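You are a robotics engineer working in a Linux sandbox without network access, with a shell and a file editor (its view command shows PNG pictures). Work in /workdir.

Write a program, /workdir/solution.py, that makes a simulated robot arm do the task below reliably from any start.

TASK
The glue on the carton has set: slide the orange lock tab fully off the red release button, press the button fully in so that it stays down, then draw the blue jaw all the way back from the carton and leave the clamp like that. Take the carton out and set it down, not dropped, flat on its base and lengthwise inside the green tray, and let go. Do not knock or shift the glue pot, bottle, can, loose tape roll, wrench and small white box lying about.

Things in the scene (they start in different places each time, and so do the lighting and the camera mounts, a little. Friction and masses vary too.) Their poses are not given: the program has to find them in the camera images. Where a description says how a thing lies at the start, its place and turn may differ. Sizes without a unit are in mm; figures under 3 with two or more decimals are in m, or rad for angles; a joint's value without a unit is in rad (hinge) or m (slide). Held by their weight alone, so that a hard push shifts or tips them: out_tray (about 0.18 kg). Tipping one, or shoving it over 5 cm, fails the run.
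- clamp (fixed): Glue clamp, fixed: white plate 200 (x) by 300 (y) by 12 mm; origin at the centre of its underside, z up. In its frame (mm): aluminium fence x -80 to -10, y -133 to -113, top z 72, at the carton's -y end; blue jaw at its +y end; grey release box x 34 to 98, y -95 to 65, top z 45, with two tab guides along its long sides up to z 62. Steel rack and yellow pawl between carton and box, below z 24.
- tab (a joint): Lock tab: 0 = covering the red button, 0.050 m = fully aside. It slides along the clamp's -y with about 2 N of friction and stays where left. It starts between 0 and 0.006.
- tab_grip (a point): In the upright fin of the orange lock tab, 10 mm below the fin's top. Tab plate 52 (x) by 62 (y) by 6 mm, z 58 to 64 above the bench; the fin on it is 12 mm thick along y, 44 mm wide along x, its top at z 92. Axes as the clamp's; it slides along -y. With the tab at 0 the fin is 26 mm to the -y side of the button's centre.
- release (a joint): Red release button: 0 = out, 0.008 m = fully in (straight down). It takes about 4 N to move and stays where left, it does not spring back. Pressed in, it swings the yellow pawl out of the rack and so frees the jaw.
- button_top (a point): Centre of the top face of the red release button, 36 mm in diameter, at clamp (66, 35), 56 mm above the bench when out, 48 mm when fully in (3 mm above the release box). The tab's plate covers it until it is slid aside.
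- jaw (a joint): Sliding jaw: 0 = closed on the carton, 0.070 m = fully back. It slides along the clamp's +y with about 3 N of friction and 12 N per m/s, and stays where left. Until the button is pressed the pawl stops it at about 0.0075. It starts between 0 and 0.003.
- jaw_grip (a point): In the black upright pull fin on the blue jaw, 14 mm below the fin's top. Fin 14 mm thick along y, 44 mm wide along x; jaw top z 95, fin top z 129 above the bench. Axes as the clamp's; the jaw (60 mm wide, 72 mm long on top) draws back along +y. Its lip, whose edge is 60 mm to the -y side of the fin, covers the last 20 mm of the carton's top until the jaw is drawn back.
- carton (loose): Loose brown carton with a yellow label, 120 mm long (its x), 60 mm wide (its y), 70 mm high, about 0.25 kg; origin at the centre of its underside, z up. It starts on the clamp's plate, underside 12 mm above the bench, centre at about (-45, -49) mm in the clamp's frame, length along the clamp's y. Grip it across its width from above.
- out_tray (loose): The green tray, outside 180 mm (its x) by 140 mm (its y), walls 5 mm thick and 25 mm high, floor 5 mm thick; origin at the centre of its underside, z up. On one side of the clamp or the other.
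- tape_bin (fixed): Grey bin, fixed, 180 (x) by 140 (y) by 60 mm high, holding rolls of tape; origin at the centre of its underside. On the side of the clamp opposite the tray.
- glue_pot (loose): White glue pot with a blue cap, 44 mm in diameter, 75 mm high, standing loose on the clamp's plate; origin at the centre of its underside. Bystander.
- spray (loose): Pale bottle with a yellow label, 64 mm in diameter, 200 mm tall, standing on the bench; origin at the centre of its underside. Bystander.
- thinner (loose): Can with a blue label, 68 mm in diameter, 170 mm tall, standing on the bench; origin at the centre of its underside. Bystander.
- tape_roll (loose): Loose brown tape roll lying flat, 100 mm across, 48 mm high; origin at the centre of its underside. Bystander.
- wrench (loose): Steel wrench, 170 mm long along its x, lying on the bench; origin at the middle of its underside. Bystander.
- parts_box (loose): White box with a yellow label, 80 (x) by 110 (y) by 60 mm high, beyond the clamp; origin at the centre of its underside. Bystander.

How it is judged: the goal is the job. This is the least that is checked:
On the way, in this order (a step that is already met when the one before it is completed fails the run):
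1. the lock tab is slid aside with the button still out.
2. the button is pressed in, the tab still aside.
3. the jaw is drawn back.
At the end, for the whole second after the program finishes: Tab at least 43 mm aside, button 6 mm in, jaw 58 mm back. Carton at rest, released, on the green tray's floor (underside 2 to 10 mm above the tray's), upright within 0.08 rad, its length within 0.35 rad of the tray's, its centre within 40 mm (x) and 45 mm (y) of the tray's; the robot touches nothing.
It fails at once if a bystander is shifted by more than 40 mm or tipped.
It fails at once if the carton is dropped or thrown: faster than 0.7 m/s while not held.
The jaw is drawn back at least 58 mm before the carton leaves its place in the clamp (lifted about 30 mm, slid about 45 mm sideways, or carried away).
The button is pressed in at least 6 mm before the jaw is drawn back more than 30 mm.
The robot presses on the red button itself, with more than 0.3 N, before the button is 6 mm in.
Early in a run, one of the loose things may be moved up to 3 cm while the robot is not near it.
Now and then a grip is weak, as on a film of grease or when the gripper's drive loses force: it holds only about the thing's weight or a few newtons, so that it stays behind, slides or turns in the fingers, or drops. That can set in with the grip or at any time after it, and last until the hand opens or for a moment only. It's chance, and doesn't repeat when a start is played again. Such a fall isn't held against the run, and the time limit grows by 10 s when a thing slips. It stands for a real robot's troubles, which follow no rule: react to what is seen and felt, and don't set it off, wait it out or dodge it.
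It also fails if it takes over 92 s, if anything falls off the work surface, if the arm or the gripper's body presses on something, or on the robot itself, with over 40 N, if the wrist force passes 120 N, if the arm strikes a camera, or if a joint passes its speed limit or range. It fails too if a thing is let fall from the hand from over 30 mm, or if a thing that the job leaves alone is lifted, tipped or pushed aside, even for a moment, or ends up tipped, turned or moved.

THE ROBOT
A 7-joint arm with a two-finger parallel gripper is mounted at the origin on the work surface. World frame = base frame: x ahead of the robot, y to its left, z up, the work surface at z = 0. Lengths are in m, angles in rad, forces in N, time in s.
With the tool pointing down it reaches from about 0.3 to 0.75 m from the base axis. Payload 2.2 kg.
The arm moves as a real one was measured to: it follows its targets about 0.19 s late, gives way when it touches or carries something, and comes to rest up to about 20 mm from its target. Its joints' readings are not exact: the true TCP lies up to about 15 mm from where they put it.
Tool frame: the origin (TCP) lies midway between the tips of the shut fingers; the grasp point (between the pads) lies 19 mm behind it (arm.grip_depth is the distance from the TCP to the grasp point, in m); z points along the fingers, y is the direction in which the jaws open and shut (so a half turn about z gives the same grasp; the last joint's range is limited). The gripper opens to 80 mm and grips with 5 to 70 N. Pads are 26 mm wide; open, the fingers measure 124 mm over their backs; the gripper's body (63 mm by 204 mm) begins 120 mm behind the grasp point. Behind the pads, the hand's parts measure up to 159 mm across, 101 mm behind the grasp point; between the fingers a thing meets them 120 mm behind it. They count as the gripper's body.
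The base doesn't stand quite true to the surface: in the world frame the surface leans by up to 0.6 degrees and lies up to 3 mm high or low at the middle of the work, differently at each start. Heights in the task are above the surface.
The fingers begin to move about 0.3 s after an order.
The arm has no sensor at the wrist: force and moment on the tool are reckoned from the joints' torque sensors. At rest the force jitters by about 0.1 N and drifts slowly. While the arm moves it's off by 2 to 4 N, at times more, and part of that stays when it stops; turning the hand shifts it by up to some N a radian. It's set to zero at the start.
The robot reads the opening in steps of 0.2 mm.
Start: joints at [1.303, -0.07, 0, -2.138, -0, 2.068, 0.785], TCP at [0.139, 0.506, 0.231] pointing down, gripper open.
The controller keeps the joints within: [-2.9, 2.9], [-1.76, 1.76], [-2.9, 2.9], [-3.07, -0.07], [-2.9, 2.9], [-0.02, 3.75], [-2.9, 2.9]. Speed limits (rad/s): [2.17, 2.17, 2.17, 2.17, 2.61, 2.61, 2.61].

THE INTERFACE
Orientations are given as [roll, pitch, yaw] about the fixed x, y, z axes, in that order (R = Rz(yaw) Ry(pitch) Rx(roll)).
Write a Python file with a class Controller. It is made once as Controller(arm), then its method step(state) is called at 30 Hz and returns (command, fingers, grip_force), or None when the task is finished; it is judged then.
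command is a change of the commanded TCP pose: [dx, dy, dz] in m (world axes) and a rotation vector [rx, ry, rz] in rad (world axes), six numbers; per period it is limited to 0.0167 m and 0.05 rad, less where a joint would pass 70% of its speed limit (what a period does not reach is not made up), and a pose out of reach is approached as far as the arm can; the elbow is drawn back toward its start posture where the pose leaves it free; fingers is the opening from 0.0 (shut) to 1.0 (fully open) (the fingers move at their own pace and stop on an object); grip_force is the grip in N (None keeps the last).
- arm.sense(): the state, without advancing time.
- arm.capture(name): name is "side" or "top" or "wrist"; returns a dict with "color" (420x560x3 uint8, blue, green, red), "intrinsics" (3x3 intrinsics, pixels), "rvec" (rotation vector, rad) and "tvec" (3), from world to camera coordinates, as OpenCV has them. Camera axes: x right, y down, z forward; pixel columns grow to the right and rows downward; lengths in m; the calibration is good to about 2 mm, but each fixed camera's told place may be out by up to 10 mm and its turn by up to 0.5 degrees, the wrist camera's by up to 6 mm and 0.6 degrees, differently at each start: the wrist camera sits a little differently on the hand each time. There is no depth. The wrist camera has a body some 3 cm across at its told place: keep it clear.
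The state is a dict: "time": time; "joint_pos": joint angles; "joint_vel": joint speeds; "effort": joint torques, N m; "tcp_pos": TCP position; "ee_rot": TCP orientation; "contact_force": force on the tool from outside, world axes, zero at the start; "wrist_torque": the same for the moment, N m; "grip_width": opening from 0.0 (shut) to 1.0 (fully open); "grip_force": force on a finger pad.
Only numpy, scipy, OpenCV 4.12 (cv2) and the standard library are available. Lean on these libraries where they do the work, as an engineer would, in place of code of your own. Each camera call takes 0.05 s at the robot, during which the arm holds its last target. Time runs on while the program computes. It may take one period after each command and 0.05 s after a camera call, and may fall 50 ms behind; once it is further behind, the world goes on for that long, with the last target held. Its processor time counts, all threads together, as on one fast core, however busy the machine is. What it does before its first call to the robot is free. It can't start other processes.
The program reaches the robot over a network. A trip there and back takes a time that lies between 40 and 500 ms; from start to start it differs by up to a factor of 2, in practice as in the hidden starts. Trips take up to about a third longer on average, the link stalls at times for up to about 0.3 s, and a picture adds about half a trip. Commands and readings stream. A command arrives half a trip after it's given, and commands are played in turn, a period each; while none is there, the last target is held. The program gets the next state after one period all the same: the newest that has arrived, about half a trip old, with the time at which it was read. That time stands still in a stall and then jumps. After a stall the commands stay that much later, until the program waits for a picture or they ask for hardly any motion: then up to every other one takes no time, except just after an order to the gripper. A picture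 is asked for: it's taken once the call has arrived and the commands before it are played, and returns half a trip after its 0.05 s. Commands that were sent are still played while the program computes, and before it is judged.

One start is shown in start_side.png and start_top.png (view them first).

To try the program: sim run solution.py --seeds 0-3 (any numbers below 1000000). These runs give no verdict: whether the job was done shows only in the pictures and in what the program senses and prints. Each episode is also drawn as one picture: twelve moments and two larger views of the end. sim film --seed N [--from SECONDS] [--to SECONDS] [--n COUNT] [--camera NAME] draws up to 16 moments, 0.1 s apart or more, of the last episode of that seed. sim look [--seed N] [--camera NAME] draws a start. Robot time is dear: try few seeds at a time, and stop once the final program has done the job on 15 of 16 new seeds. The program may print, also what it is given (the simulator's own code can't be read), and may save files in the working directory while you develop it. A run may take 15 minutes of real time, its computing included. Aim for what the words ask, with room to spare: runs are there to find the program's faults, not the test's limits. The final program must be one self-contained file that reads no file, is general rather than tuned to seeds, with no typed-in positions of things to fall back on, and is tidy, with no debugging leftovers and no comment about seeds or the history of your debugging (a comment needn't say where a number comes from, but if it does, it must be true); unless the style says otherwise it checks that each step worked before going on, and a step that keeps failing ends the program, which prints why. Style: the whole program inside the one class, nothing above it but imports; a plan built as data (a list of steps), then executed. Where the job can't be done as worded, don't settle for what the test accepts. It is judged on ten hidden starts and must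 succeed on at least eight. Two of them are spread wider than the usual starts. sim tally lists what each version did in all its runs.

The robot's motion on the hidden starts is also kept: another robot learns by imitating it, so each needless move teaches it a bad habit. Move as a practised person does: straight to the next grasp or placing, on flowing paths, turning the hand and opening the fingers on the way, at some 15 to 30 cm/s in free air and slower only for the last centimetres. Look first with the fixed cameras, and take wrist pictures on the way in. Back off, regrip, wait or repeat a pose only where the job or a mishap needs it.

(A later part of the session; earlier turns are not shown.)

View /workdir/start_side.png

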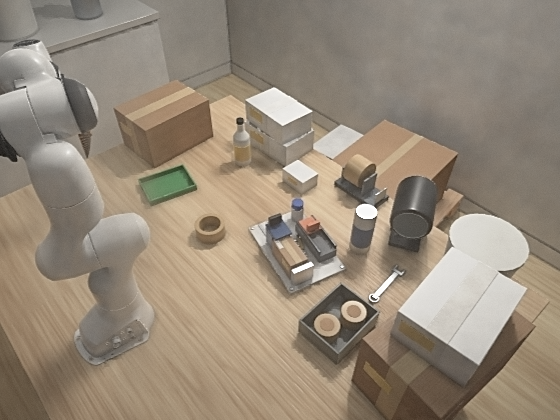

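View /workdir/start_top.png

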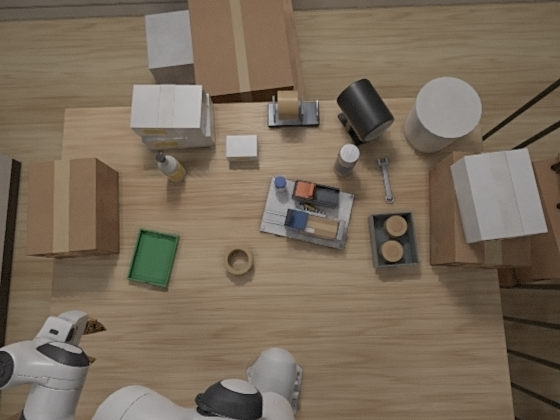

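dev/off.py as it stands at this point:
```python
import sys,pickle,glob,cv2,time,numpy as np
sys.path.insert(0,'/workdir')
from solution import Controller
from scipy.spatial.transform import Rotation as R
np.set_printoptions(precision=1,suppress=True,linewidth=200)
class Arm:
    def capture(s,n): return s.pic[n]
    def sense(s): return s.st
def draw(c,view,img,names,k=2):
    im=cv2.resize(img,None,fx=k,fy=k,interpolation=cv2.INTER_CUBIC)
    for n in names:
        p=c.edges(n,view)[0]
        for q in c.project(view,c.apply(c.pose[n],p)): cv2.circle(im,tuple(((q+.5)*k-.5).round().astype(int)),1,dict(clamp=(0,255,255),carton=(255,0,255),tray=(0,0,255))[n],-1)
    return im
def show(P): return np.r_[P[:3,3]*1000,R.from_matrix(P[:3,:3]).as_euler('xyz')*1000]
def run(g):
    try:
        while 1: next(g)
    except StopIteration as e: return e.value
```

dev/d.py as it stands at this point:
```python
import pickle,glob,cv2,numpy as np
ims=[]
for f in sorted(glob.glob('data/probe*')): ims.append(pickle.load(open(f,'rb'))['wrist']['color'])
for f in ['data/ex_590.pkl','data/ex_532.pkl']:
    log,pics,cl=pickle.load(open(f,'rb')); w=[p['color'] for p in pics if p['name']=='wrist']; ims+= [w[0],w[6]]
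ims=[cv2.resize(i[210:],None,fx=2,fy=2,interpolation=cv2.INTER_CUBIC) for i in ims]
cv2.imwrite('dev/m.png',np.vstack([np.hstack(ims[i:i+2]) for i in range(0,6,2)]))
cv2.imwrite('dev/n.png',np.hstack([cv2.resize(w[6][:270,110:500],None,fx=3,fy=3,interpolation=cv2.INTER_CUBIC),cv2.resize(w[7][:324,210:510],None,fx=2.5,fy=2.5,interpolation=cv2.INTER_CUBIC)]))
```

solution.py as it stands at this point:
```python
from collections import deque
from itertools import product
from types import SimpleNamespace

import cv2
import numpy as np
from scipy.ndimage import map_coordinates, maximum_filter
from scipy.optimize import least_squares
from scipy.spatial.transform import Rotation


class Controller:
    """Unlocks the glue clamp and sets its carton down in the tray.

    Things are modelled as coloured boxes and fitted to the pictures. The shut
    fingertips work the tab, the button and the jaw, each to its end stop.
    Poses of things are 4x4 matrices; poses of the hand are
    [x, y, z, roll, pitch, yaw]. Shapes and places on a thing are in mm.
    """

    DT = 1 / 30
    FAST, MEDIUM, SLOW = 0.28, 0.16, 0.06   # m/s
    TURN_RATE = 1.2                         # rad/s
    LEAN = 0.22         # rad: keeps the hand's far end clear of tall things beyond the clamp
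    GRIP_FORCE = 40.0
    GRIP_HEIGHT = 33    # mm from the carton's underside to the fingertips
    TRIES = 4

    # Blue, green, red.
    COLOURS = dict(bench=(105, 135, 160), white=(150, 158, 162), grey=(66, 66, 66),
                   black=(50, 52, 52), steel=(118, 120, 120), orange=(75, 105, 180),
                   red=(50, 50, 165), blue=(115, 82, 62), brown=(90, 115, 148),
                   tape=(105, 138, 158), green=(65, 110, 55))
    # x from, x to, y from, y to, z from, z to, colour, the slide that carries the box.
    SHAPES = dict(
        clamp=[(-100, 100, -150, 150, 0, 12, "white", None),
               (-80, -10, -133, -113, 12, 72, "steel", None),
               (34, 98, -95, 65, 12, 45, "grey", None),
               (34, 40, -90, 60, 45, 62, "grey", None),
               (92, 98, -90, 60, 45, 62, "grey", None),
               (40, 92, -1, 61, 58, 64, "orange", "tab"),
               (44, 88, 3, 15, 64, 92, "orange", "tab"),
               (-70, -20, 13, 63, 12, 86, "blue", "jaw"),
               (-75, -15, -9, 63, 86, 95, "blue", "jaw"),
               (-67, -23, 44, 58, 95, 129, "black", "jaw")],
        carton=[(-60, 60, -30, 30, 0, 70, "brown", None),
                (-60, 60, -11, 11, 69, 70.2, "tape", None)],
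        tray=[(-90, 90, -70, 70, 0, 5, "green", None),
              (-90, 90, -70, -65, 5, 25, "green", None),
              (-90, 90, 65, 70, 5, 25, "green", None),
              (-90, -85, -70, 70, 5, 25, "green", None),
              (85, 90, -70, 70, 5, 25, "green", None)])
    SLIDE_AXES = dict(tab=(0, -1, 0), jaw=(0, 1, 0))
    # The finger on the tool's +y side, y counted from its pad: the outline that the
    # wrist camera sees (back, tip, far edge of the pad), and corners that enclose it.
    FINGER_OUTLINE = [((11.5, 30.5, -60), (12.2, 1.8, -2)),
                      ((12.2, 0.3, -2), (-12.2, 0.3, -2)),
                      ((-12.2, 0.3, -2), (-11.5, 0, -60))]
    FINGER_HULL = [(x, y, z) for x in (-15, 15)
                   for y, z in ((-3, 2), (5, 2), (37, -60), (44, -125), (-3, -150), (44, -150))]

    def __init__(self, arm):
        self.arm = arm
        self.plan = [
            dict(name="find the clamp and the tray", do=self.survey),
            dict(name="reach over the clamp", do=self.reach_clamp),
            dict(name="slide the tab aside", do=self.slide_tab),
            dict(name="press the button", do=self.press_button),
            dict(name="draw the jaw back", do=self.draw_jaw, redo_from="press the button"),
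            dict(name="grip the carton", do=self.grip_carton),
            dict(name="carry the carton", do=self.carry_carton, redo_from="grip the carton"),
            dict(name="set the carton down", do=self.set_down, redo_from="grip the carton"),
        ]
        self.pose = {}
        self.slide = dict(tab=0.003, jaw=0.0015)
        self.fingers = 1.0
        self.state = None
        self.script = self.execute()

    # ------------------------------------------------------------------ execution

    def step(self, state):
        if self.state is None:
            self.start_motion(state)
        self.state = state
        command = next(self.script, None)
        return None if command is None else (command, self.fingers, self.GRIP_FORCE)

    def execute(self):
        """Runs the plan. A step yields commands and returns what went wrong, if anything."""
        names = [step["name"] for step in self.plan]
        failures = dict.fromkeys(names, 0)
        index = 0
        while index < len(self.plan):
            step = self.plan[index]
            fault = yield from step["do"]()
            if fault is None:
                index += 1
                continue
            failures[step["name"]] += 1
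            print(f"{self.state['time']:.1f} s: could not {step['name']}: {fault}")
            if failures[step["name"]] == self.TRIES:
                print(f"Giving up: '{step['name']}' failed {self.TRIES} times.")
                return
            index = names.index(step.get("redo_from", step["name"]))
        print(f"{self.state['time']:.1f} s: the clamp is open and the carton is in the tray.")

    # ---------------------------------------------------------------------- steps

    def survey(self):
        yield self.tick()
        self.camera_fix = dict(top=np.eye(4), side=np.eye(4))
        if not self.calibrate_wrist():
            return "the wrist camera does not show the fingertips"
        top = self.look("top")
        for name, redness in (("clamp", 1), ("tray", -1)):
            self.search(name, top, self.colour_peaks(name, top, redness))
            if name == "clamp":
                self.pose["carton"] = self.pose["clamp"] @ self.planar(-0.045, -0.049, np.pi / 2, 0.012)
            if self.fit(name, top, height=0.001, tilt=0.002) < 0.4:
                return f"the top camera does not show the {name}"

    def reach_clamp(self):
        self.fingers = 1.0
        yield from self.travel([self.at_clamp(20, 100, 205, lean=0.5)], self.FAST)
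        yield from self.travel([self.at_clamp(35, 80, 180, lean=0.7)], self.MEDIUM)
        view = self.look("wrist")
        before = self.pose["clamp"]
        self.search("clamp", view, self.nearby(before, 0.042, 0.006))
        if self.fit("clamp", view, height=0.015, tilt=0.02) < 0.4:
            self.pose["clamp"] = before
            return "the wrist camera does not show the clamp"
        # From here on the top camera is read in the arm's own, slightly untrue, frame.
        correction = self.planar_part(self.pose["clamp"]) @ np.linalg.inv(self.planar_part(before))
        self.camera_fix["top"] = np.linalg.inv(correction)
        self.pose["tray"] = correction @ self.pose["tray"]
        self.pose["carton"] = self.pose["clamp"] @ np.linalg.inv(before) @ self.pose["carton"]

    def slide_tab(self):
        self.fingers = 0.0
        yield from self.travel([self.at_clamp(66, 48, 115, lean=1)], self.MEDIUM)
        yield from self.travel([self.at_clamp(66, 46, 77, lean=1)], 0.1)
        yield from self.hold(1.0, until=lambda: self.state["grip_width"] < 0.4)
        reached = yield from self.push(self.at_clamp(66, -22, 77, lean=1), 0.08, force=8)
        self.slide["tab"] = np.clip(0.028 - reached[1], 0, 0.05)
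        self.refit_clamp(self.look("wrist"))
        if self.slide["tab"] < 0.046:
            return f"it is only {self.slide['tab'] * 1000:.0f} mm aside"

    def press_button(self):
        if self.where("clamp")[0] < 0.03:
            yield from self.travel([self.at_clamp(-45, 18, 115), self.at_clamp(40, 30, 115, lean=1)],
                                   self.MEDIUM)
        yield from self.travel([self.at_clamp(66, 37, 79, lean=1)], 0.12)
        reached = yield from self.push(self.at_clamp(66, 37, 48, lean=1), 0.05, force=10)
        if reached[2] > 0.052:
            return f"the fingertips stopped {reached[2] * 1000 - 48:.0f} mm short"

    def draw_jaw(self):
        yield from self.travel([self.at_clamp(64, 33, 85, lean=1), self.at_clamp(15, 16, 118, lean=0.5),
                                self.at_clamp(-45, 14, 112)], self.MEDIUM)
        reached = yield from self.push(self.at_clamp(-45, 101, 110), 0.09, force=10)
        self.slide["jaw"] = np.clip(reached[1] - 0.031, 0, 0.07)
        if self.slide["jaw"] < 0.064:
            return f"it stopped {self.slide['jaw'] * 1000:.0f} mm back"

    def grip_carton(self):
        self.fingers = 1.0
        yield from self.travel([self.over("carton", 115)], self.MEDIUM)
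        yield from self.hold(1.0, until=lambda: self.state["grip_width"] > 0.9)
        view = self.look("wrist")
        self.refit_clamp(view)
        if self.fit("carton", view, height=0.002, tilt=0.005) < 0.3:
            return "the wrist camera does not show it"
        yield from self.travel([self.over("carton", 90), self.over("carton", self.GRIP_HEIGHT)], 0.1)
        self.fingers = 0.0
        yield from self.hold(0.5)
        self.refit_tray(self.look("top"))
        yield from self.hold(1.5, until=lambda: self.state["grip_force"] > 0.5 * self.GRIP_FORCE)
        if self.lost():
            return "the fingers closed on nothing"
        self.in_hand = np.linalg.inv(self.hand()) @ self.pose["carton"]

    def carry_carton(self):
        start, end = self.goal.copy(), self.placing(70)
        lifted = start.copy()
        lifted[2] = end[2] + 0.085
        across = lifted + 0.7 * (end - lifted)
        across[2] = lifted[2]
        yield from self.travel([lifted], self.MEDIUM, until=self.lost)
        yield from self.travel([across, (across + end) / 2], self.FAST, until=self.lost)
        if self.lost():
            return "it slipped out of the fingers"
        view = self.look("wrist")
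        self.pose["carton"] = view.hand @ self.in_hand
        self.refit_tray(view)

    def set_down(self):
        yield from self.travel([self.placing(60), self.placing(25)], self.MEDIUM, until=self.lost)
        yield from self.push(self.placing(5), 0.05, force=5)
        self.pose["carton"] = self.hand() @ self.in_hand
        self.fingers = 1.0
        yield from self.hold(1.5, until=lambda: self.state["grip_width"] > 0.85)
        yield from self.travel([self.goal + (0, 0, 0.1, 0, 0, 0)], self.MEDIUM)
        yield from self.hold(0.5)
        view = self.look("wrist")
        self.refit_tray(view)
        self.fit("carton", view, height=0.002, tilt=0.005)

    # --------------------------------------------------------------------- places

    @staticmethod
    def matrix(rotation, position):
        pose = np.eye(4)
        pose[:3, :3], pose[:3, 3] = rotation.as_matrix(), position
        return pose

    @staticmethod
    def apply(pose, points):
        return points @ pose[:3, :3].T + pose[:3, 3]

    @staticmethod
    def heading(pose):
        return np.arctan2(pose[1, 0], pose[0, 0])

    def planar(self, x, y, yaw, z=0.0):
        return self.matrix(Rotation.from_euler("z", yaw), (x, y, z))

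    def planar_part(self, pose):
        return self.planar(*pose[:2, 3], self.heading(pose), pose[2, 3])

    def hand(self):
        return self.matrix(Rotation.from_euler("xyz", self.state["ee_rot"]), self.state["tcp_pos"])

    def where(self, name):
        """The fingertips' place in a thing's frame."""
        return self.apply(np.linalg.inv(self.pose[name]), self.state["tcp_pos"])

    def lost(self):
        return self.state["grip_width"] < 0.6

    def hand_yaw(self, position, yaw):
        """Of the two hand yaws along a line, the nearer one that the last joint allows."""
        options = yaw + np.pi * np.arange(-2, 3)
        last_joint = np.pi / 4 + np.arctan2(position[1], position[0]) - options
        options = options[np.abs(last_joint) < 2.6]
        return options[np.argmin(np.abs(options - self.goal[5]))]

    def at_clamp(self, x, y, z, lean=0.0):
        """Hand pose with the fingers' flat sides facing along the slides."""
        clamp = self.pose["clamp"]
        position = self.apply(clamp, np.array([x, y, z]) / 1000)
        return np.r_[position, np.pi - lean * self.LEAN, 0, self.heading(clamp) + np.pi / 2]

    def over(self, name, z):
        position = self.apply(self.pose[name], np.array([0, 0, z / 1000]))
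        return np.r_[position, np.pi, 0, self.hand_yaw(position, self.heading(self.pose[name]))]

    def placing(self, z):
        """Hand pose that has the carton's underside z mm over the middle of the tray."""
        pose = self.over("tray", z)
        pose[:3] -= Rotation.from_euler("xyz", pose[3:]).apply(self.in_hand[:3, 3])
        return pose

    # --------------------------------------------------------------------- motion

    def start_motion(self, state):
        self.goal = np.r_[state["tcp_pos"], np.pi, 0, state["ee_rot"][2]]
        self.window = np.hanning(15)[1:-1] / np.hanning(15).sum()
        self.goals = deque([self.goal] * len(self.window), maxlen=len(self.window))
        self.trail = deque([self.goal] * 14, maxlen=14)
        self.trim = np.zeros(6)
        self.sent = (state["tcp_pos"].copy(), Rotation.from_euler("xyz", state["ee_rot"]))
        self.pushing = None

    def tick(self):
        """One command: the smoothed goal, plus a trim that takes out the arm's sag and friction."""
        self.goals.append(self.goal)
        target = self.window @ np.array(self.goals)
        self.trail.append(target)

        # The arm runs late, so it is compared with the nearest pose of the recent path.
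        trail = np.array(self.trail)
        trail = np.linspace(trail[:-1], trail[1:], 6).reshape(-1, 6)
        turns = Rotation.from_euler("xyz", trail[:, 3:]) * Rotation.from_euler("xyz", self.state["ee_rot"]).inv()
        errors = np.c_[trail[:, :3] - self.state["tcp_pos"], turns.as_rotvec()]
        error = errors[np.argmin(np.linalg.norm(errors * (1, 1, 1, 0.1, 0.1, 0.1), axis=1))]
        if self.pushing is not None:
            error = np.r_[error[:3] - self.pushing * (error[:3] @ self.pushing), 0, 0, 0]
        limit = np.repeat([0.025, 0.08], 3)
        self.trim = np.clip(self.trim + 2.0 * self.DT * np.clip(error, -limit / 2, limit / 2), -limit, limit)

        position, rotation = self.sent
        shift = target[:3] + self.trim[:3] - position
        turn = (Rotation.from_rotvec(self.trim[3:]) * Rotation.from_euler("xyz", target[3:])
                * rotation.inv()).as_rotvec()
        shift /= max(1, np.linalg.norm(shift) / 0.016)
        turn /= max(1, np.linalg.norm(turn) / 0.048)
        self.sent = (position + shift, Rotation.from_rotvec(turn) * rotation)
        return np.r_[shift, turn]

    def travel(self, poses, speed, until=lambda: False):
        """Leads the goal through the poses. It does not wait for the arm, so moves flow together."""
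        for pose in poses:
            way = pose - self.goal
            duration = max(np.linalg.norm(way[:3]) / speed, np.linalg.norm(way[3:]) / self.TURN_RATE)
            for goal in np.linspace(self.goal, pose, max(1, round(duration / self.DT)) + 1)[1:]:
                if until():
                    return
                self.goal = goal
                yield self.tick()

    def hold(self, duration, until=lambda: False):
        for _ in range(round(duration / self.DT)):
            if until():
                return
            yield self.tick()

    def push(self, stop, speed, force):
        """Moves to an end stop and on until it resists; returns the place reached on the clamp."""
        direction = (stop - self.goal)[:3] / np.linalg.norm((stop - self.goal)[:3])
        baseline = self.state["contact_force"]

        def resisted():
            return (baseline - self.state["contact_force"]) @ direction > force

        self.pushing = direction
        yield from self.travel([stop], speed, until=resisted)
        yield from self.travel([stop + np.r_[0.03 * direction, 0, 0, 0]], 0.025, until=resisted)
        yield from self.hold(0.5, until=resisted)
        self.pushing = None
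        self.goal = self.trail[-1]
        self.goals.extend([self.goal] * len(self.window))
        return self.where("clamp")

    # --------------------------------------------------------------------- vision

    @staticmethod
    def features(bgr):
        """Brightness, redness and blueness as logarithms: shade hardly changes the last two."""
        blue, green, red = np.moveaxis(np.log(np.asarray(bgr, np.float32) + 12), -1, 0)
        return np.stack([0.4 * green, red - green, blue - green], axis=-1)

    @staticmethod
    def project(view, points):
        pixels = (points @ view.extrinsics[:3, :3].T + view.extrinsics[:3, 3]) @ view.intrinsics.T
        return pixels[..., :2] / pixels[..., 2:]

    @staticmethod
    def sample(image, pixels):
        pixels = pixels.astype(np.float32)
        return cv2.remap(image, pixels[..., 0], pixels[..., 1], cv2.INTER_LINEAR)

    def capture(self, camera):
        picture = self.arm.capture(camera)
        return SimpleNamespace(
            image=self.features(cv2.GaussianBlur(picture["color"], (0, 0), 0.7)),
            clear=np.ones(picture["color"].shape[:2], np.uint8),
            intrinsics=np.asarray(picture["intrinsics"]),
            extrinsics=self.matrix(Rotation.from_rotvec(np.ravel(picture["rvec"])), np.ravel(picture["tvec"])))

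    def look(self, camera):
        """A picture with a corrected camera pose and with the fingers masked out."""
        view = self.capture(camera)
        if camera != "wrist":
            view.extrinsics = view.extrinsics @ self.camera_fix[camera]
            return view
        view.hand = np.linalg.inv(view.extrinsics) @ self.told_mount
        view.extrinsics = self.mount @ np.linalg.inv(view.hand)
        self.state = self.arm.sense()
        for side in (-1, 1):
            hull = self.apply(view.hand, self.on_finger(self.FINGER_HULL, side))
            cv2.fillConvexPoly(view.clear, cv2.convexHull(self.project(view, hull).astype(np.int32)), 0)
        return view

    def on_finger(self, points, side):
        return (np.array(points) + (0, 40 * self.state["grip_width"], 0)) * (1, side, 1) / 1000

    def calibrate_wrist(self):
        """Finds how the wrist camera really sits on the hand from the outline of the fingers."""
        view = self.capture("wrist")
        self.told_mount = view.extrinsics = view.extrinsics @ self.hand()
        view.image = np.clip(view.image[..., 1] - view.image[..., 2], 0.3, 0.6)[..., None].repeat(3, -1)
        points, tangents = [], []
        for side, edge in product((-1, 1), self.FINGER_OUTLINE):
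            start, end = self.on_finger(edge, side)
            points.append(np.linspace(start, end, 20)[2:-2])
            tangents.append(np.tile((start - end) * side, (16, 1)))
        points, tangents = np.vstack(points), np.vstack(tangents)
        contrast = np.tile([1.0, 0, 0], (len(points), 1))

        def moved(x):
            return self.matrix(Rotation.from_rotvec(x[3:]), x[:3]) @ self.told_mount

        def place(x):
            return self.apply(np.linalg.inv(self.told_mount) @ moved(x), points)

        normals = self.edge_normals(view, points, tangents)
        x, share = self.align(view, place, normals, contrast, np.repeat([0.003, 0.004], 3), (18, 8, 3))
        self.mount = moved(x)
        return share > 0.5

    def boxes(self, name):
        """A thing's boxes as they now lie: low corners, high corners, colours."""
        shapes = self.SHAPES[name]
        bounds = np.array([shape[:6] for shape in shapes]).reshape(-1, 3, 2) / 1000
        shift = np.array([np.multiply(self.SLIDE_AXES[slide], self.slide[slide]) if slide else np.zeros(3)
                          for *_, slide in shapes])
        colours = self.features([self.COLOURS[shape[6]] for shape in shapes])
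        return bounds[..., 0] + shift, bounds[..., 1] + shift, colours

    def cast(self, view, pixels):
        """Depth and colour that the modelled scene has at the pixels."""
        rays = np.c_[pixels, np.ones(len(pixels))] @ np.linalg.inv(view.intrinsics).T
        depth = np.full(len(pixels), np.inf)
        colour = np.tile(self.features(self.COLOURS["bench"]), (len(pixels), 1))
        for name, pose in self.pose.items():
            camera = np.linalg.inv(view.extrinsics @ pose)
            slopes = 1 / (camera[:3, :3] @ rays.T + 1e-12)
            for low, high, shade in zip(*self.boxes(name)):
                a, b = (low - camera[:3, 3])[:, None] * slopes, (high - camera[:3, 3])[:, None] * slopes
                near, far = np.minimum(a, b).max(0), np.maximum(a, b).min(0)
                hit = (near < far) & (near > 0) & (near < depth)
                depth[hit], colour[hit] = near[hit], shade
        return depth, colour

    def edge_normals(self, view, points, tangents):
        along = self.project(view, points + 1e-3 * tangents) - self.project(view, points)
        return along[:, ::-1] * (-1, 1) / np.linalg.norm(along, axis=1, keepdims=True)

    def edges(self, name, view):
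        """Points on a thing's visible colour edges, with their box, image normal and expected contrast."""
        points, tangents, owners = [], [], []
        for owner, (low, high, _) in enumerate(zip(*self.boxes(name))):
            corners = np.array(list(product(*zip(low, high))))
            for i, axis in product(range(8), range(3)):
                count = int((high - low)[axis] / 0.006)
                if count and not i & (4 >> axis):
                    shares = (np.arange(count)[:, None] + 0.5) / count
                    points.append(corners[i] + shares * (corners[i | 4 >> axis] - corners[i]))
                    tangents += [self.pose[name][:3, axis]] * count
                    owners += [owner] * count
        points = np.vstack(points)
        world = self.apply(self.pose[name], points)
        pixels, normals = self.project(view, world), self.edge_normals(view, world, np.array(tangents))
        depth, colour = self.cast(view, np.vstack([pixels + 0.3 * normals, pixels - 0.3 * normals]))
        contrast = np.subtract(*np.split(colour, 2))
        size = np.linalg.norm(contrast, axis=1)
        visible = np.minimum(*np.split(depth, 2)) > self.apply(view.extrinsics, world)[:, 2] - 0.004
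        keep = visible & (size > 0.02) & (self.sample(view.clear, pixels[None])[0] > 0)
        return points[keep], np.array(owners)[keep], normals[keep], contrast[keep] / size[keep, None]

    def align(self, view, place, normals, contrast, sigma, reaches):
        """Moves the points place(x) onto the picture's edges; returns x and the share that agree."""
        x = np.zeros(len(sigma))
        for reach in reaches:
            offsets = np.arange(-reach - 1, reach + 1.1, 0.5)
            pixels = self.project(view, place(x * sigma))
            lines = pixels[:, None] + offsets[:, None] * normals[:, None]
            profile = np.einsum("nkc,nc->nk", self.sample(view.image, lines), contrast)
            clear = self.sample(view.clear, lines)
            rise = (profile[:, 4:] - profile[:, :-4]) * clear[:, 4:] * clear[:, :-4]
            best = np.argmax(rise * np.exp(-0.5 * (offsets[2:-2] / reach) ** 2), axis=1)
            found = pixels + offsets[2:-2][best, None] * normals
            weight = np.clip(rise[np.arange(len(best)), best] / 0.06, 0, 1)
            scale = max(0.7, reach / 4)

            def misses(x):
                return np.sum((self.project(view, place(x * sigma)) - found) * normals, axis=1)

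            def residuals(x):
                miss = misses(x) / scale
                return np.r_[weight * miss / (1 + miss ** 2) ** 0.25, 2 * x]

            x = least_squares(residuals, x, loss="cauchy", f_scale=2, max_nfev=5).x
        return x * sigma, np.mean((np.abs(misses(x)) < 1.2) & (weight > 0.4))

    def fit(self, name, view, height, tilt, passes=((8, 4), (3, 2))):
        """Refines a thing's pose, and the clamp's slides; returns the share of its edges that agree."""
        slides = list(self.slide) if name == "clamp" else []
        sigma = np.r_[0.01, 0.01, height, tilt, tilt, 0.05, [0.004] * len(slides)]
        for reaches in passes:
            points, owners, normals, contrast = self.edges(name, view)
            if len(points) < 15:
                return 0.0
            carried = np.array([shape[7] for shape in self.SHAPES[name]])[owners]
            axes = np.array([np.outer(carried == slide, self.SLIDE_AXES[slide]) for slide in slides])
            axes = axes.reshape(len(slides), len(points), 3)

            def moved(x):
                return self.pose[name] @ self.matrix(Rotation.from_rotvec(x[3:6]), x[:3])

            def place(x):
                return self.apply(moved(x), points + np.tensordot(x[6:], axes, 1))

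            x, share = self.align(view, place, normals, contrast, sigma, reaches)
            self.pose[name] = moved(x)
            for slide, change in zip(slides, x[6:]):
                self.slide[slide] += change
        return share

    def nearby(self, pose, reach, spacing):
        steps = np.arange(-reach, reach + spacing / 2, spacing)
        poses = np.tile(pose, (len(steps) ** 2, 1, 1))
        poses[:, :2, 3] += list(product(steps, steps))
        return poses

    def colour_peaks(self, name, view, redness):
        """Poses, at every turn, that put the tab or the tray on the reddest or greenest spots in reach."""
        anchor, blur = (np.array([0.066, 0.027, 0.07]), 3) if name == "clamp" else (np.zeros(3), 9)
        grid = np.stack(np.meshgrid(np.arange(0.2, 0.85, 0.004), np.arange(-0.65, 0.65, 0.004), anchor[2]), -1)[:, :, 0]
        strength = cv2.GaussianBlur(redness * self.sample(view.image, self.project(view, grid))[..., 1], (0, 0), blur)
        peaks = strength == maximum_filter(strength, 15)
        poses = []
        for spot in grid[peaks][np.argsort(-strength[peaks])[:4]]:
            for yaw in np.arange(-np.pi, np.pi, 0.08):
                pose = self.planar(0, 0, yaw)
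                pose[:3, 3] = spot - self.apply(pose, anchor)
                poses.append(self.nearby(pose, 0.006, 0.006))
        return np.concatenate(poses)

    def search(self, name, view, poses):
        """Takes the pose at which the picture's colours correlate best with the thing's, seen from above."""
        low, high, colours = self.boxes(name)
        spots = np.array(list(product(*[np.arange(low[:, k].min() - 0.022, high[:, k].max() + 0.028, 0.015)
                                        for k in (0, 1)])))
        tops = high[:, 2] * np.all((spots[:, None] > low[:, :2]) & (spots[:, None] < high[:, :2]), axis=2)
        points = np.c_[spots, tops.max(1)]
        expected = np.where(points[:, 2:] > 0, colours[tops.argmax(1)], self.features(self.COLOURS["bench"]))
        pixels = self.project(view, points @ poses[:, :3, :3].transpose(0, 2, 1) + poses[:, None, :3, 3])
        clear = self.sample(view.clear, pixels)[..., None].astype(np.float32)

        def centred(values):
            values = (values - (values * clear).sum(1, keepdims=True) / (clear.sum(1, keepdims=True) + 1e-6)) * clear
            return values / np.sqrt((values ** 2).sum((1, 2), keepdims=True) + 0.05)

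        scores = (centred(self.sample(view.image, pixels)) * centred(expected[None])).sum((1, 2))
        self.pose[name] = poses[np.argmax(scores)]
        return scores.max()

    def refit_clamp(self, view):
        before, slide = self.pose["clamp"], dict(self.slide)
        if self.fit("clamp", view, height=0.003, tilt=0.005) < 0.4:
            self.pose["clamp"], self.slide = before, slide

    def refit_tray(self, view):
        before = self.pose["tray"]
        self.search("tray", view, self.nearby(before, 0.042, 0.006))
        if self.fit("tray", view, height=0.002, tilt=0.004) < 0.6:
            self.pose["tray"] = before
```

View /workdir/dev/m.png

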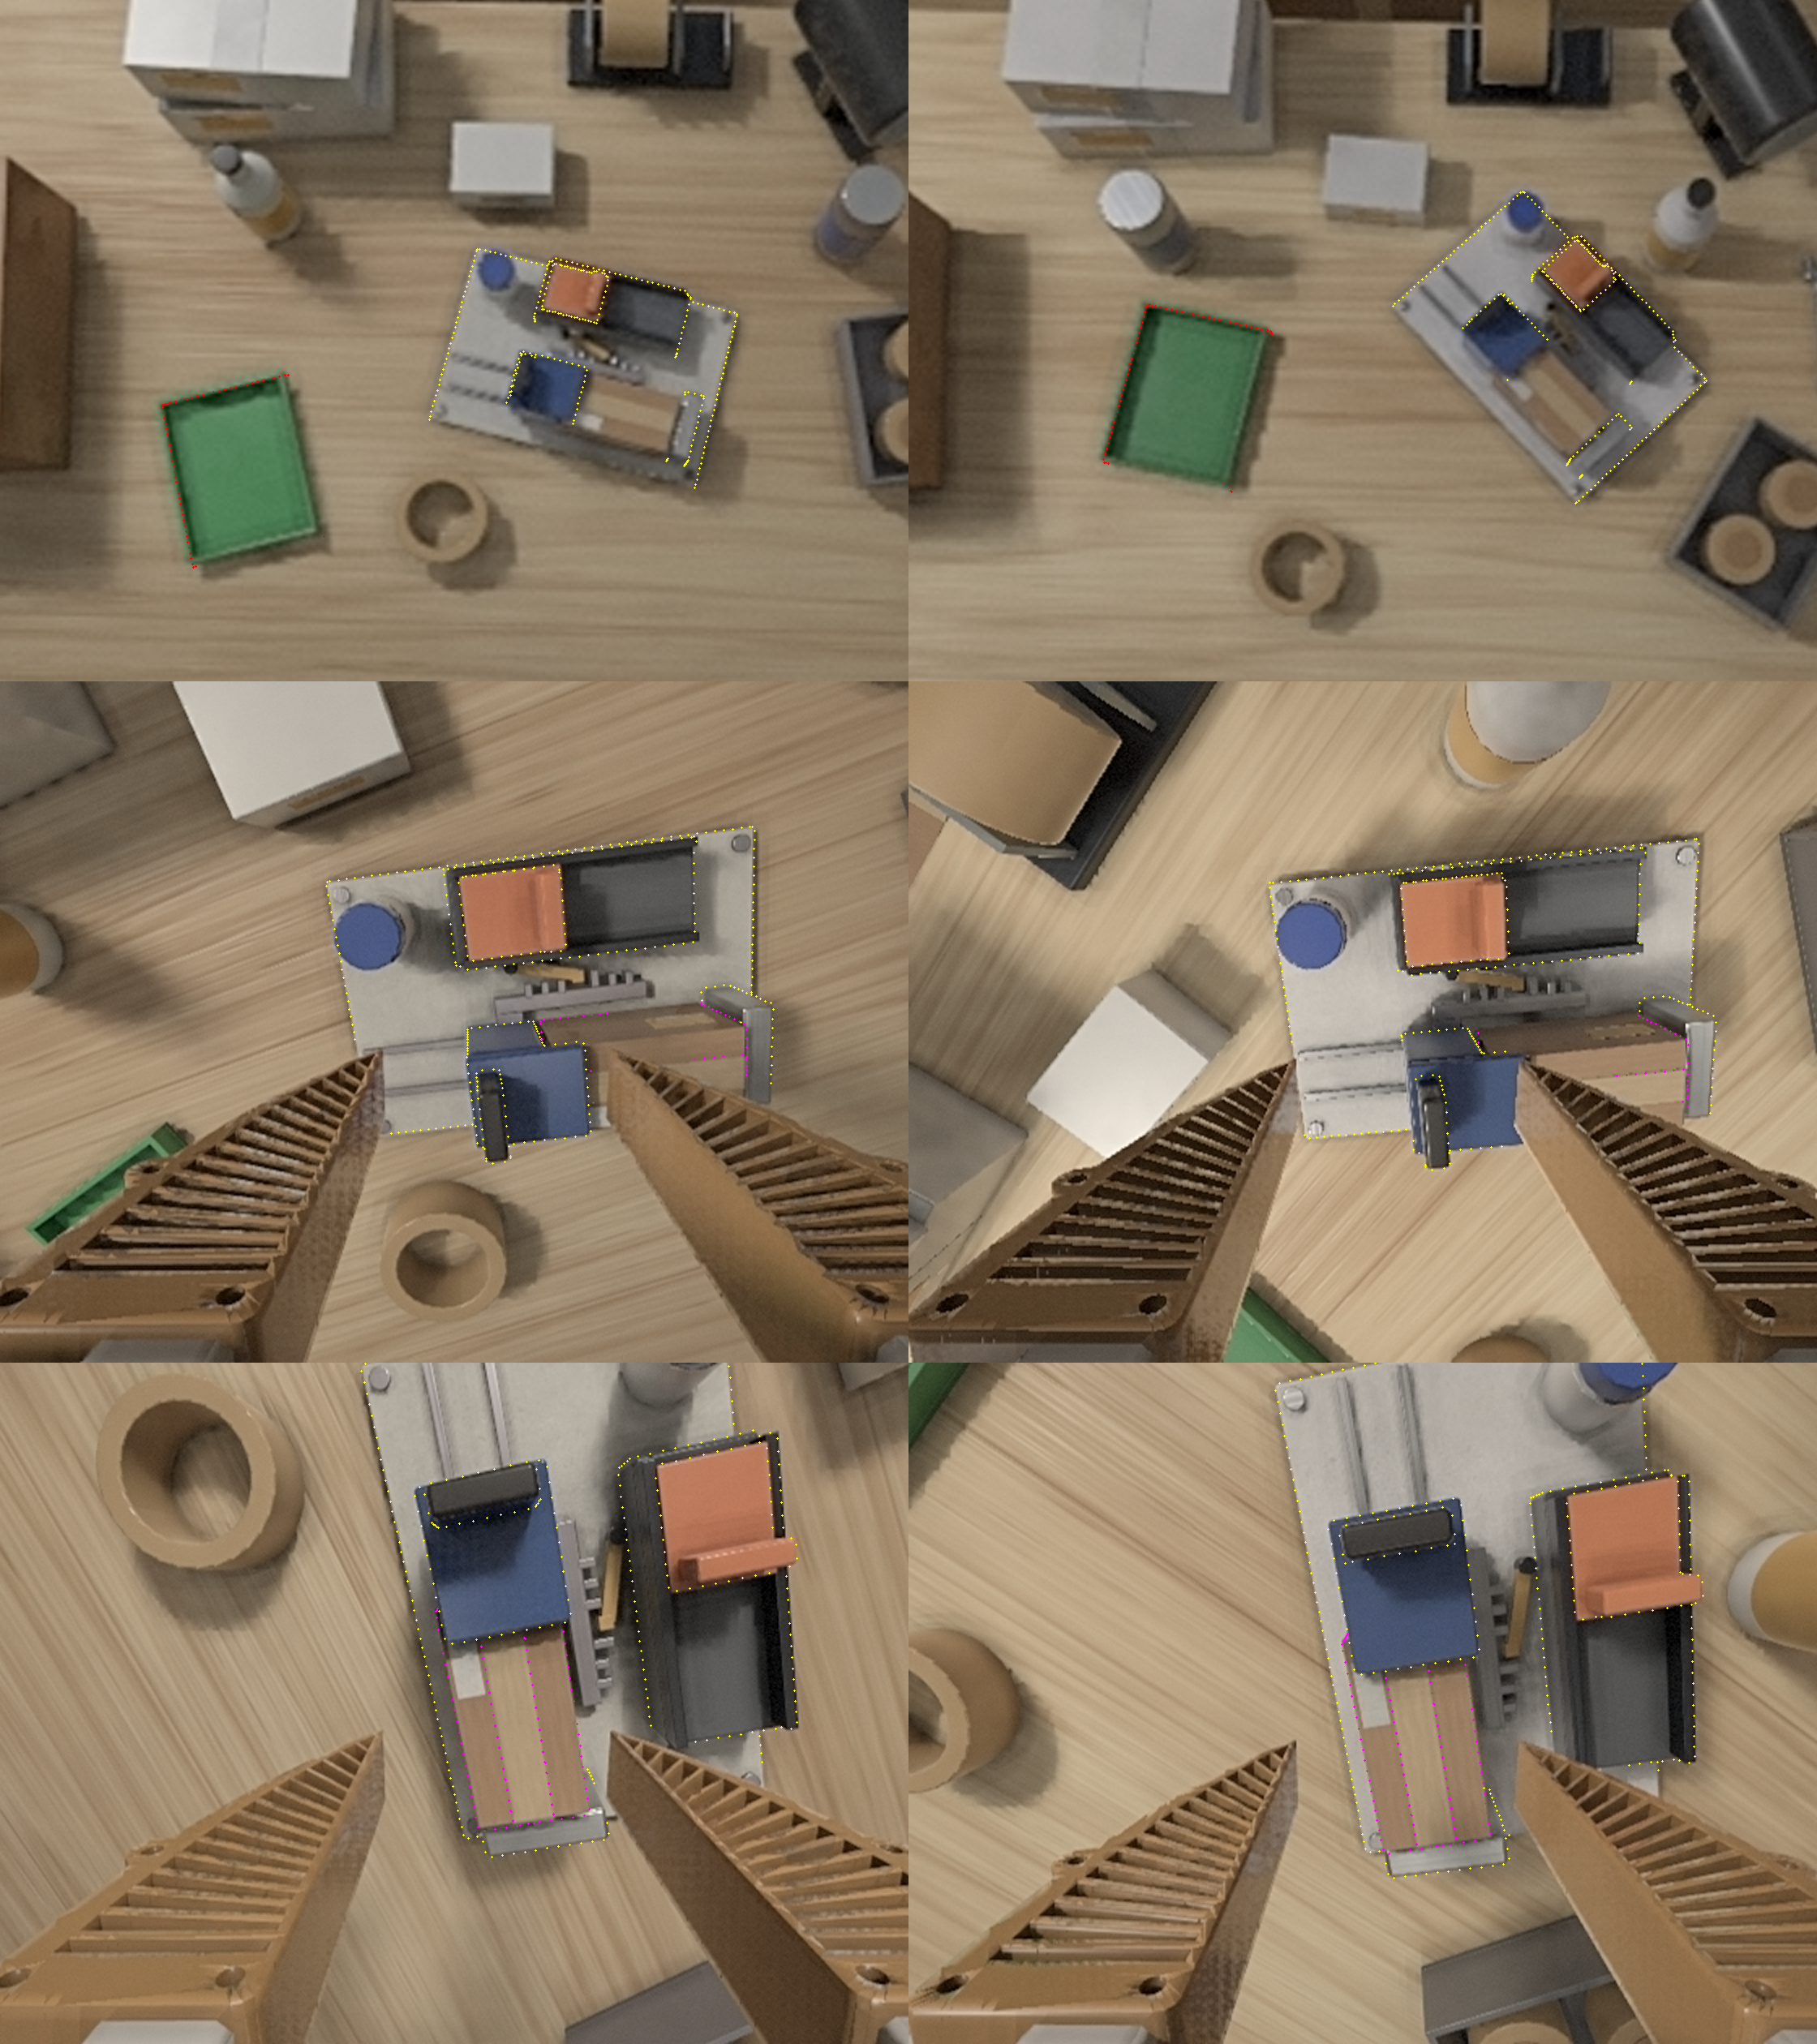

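```bash
cd /workdir; python3 - <<'E'
s=open('solution.py').read()
a=s.index("        depth, colour = self.cast(view, np.vstack"); b=s.index("        keep = visible")
s=s[:a]+'''        depth, colour = self.cast(view, np.vstack([pixels, pixels + 0.3 * normals, pixels - 0.3 * normals]))
        contrast = np.subtract(*np.split(colour, 3)[1:])
        size = np.linalg.norm(contrast, axis=1)
        visible = depth[:len(points)] > self.apply(view.extrinsics, world)[:, 2] - 0.001
'''+s[b:]
open('solution.py','w').write(s)
E
cat > dev/i.py <<'E'
from off import *
from scipy.optimize import least_squares
import cProfile
obs=[]
for f in ['data/ex_532.pkl','data/ex_590.pkl']:
    log,pics,cl=pickle.load(open(f,'rb')); a=Arm(); a.pic={p['name']:p for p in pics[:3]}; a.st=pics[0]['st']
    c=Controller(a); c.start_motion(a.st); c.state=a.st
    run(c.survey()); c0=dict(c.pose); print(show(c.pose['clamp']))
    for i,p in enumerate([p for p in pics if p['name']=='wrist'][1:]):
        if i in (3,4): continue
        a.pic['wrist']=p; a.st=p['st']; c.pose=dict(c0); v=c.look('wrist')
        s=c.search('clamp',v,c.nearby(c.pose['clamp'],.042,.006))
        for k in range(2):
            c.pose['carton']=c.pose['clamp']@c.planar(-.049,-.049,np.pi/2,.012); q=c.fit('clamp',v,.015,.02)
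        P,ow,n,con=c.edges('clamp',v); lo,hi,_=c.boxes('clamp')
        px=c.project(v,c.apply(c.pose['clamp'],P)); o=np.arange(-4,4.1,.25)
        pr=np.einsum('nkc,nc->nk',c.sample(v.image,px[:,None]+o[:,None]*n[:,None]),con); r=pr[:,8:]-pr[:,:-8]; k=r.argmax(1); ok=r.max(1)>.05
        A=np.zeros((len(P),3,60))
        for j in range(len(P)):
            for ax in range(3):
                if abs(P[j,ax]-lo[ow[j],ax])<1e-7: A[j,ax,ow[j]*6+ax*2]=1
                if abs(P[j,ax]-hi[ow[j],ax])<1e-7: A[j,ax,ow[j]*6+ax*2+1]=1
        obs.append((v,c.pose['clamp'].copy(),P[ok],A[ok],(px+n*o[4:-4][k,None])[ok],n[ok],ow[ok]))
def pose(T,x): return T@c.matrix(R.from_rotvec(x[3:6]/1000),x[:3]/1000)
def res(x,sg,sk):
    r=[x[:60]/sg,x[60:62]/sk]
    for i,(v,T,P,A,q,n,ow) in enumerate(obs):
        y=x[62+8*i:70+8*i]; Q=P+A@x[:60]/1000; Q[:,1]+=(np.isin(ow,(5,6))*y[6]+(ow>6)*y[7])/1000
        p=c.project(v,c.apply(pose(T,y),Q)); cc=v.intrinsics[:2,2]; d=(p-cc)/332.7; p=cc+(p-cc)*(1+x[61]/100+x[60]/100*(d*d).sum(1,keepdims=True))
        r+=[((p-q)*n).sum(1)/.5,y[6:]/3]
    return np.concatenate(r)
for sg,sk in ((.001,(.001,.001)),(.001,(10,.001)),(.4,(.001,.001)),(.4,(10,.001))):
    s=least_squares(res,np.zeros(62+8*len(obs)),args=(sg,np.array(sk)),loss='soft_l1',max_nfev=25)
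    print(sg,sk,s.cost,'k',s.x[60:62]); 
    if sg>.1: print(s.x[:60].reshape(-1,6))
    print(np.array([show(pose(o[1],s.x[62+8*i:])) for i,o in enumerate(obs)]))
E
OMP_NUM_THREADS=1 python3 dev/i.py
```

```text
[ 535.   -30.7   -0.2   -0.1   -0.5 -233.9]
[ 590.5 -115.3    0.    -0.2   -0.1 -809.3]
0.001 (0.001, 0.001) 3608.982461542051 k [-0.  0.]
[[ 551.   -26.9    4.2    0.3  -50.4 -194.4]
 [ 548.3  -30.5    2.9  -14.7  -45.9 -198.4]
 [ 544.5  -31.     1.1   -4.9  -32.1 -194.8]
 [ 547.3  -26.9    4.1   -6.4  -49.2 -190.6]
 [ 542.9  -29.3    2.9   -8.1  -30.9 -196.4]
 [ 594.  -126.7    5.4   -4.3  -26.7 -780.1]
 [ 589.6 -130.     2.9   -4.5  -27.8 -777.6]
 [ 587.1 -127.8    2.    -0.6  -27.3 -775.3]
 [ 591.4 -125.2    4.8   12.6  -33.9 -771.9]
 [ 589.9 -124.7    5.2   13.1  -30.7 -773.4]]
0.001 (10, 0.001) 3608.0912486789302 k [-0.3  0. ]
[[ 551.1  -26.9    4.5   -0.7  -51.2 -194. ]
 [ 548.3  -30.6    3.1  -15.   -46.1 -198.2]
 [ 544.5  -31.     1.3   -5.5  -31.9 -194.6]
 [ 547.4  -26.9    4.4   -6.7  -49.9 -190.6]
 [ 542.9  -29.2    3.1   -7.5  -31.4 -196.4]
 [ 594.1 -126.8    5.7   -5.2  -27.5 -779.9]
 [ 589.6 -130.1    3.1   -5.4  -28.  -777.3]
 [ 587.1 -127.9    2.2   -1.3  -27.1 -775. ]
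 [ 591.4 -125.3    5.1   12.3  -35.  -771.6]
 [ 590.  -124.6    5.4   13.5  -31.2 -773.4]]
0.4 (0.001, 0.001) 1931.891276931939 k [-0.  0.]
[[-0.5 -0.2  0.9  0.8  0.1  0.3]
 [ 1.4 -1.5  1.4 -1.5  0.3 -0.1]
 [ 1.1 -0.2  1.  -0.5 -3.4  0.1]
 [ 0.4 -1.3 -0.8 -0.1  0.   0.8]
 [ 1.7 -0.  -0.2 -0.2 -0.   0.1]
 [-1.3  1.8 -1.7  1.1 -0.1 -0.2]
 [-1.   1.3 -1.   1.3 -0.  -0.5]
 [ 0.3  0.  -0.9 -0.7 -0.2 -0. ]
 [ 0.1 -0.6  0.3  0.4  2.6 -0.8]
 [ 0.7 -1.3  1.6 -0.1  1.5 -0.4]]
[[ 550.9  -27.8    4.    -1.   -44.8 -196.2]
 [ 548.3  -31.5    3.1   -8.5  -49.  -196.7]
 [ 544.6  -31.5    1.3   -7.3  -35.  -193.9]
 [ 546.5  -27.7    3.8   -9.7  -36.6 -196.9]
 [ 543.1  -30.     2.6  -13.6  -28.9 -195.2]
 [ 593.4 -127.6    5.2   -1.3  -25.  -780. ]
 [ 589.4 -130.7    3.1   -2.5  -37.2 -775.8]
 [ 586.9 -128.3    2.2   -3.   -31.6 -774.1]
 [ 591.  -125.4    4.6    1.2  -32.  -773.1]
 [ 589.7 -125.1    4.6    2.8  -28.3 -772.9]]
0.4 (10, 0.001) 1909.6794371261647 k [-1.4 -0. ]
[[-0.8 -0.2  0.8  1.   0.2  0.2]
 [ 1.4 -1.5  1.3 -1.2  0.2 -0.1]
 [ 0.9 -0.4  1.1 -0.5 -4.2 -0. ]
 [ 0.3 -1.4 -0.9 -0.1  0.   0.4]
 [ 1.7 -0.  -0.2 -0.3  0.   0.2]
 [-1.3  1.8 -1.7  1.1 -0.1 -0.3]
 [-0.9  1.4 -1.   1.3  0.  -0.5]
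 [ 0.4  0.  -0.8 -0.5 -0.3 -0. ]
 [ 0.3 -0.6  0.4  0.3  2.3 -0.6]
 [ 1.  -1.2  1.5 -0.3  1.6 -0.1]]
[[ 551.5  -28.2    5.7   -6.   -51.  -194. ]
 [ 548.5  -31.8    4.   -11.8  -51.3 -195.6]
 [ 544.7  -31.8    2.2  -10.6  -35.  -193. ]
 [ 547.   -28.     5.   -11.3  -42.  -196.3]
 [ 543.6  -29.6    3.9  -10.7  -34.4 -195.5]
 [ 593.8 -128.2    7.    -5.5  -31.2 -778.5]
 [ 589.4 -131.1    4.1   -7.3  -39.6 -774.1]
 [ 586.9 -128.6    3.2   -6.8  -31.7 -772.9]
 [ 591.3 -126.     5.8   -1.5  -38.5 -771.5]
 [ 590.3 -125.1    5.7    4.4  -33.4 -773.1]]
```

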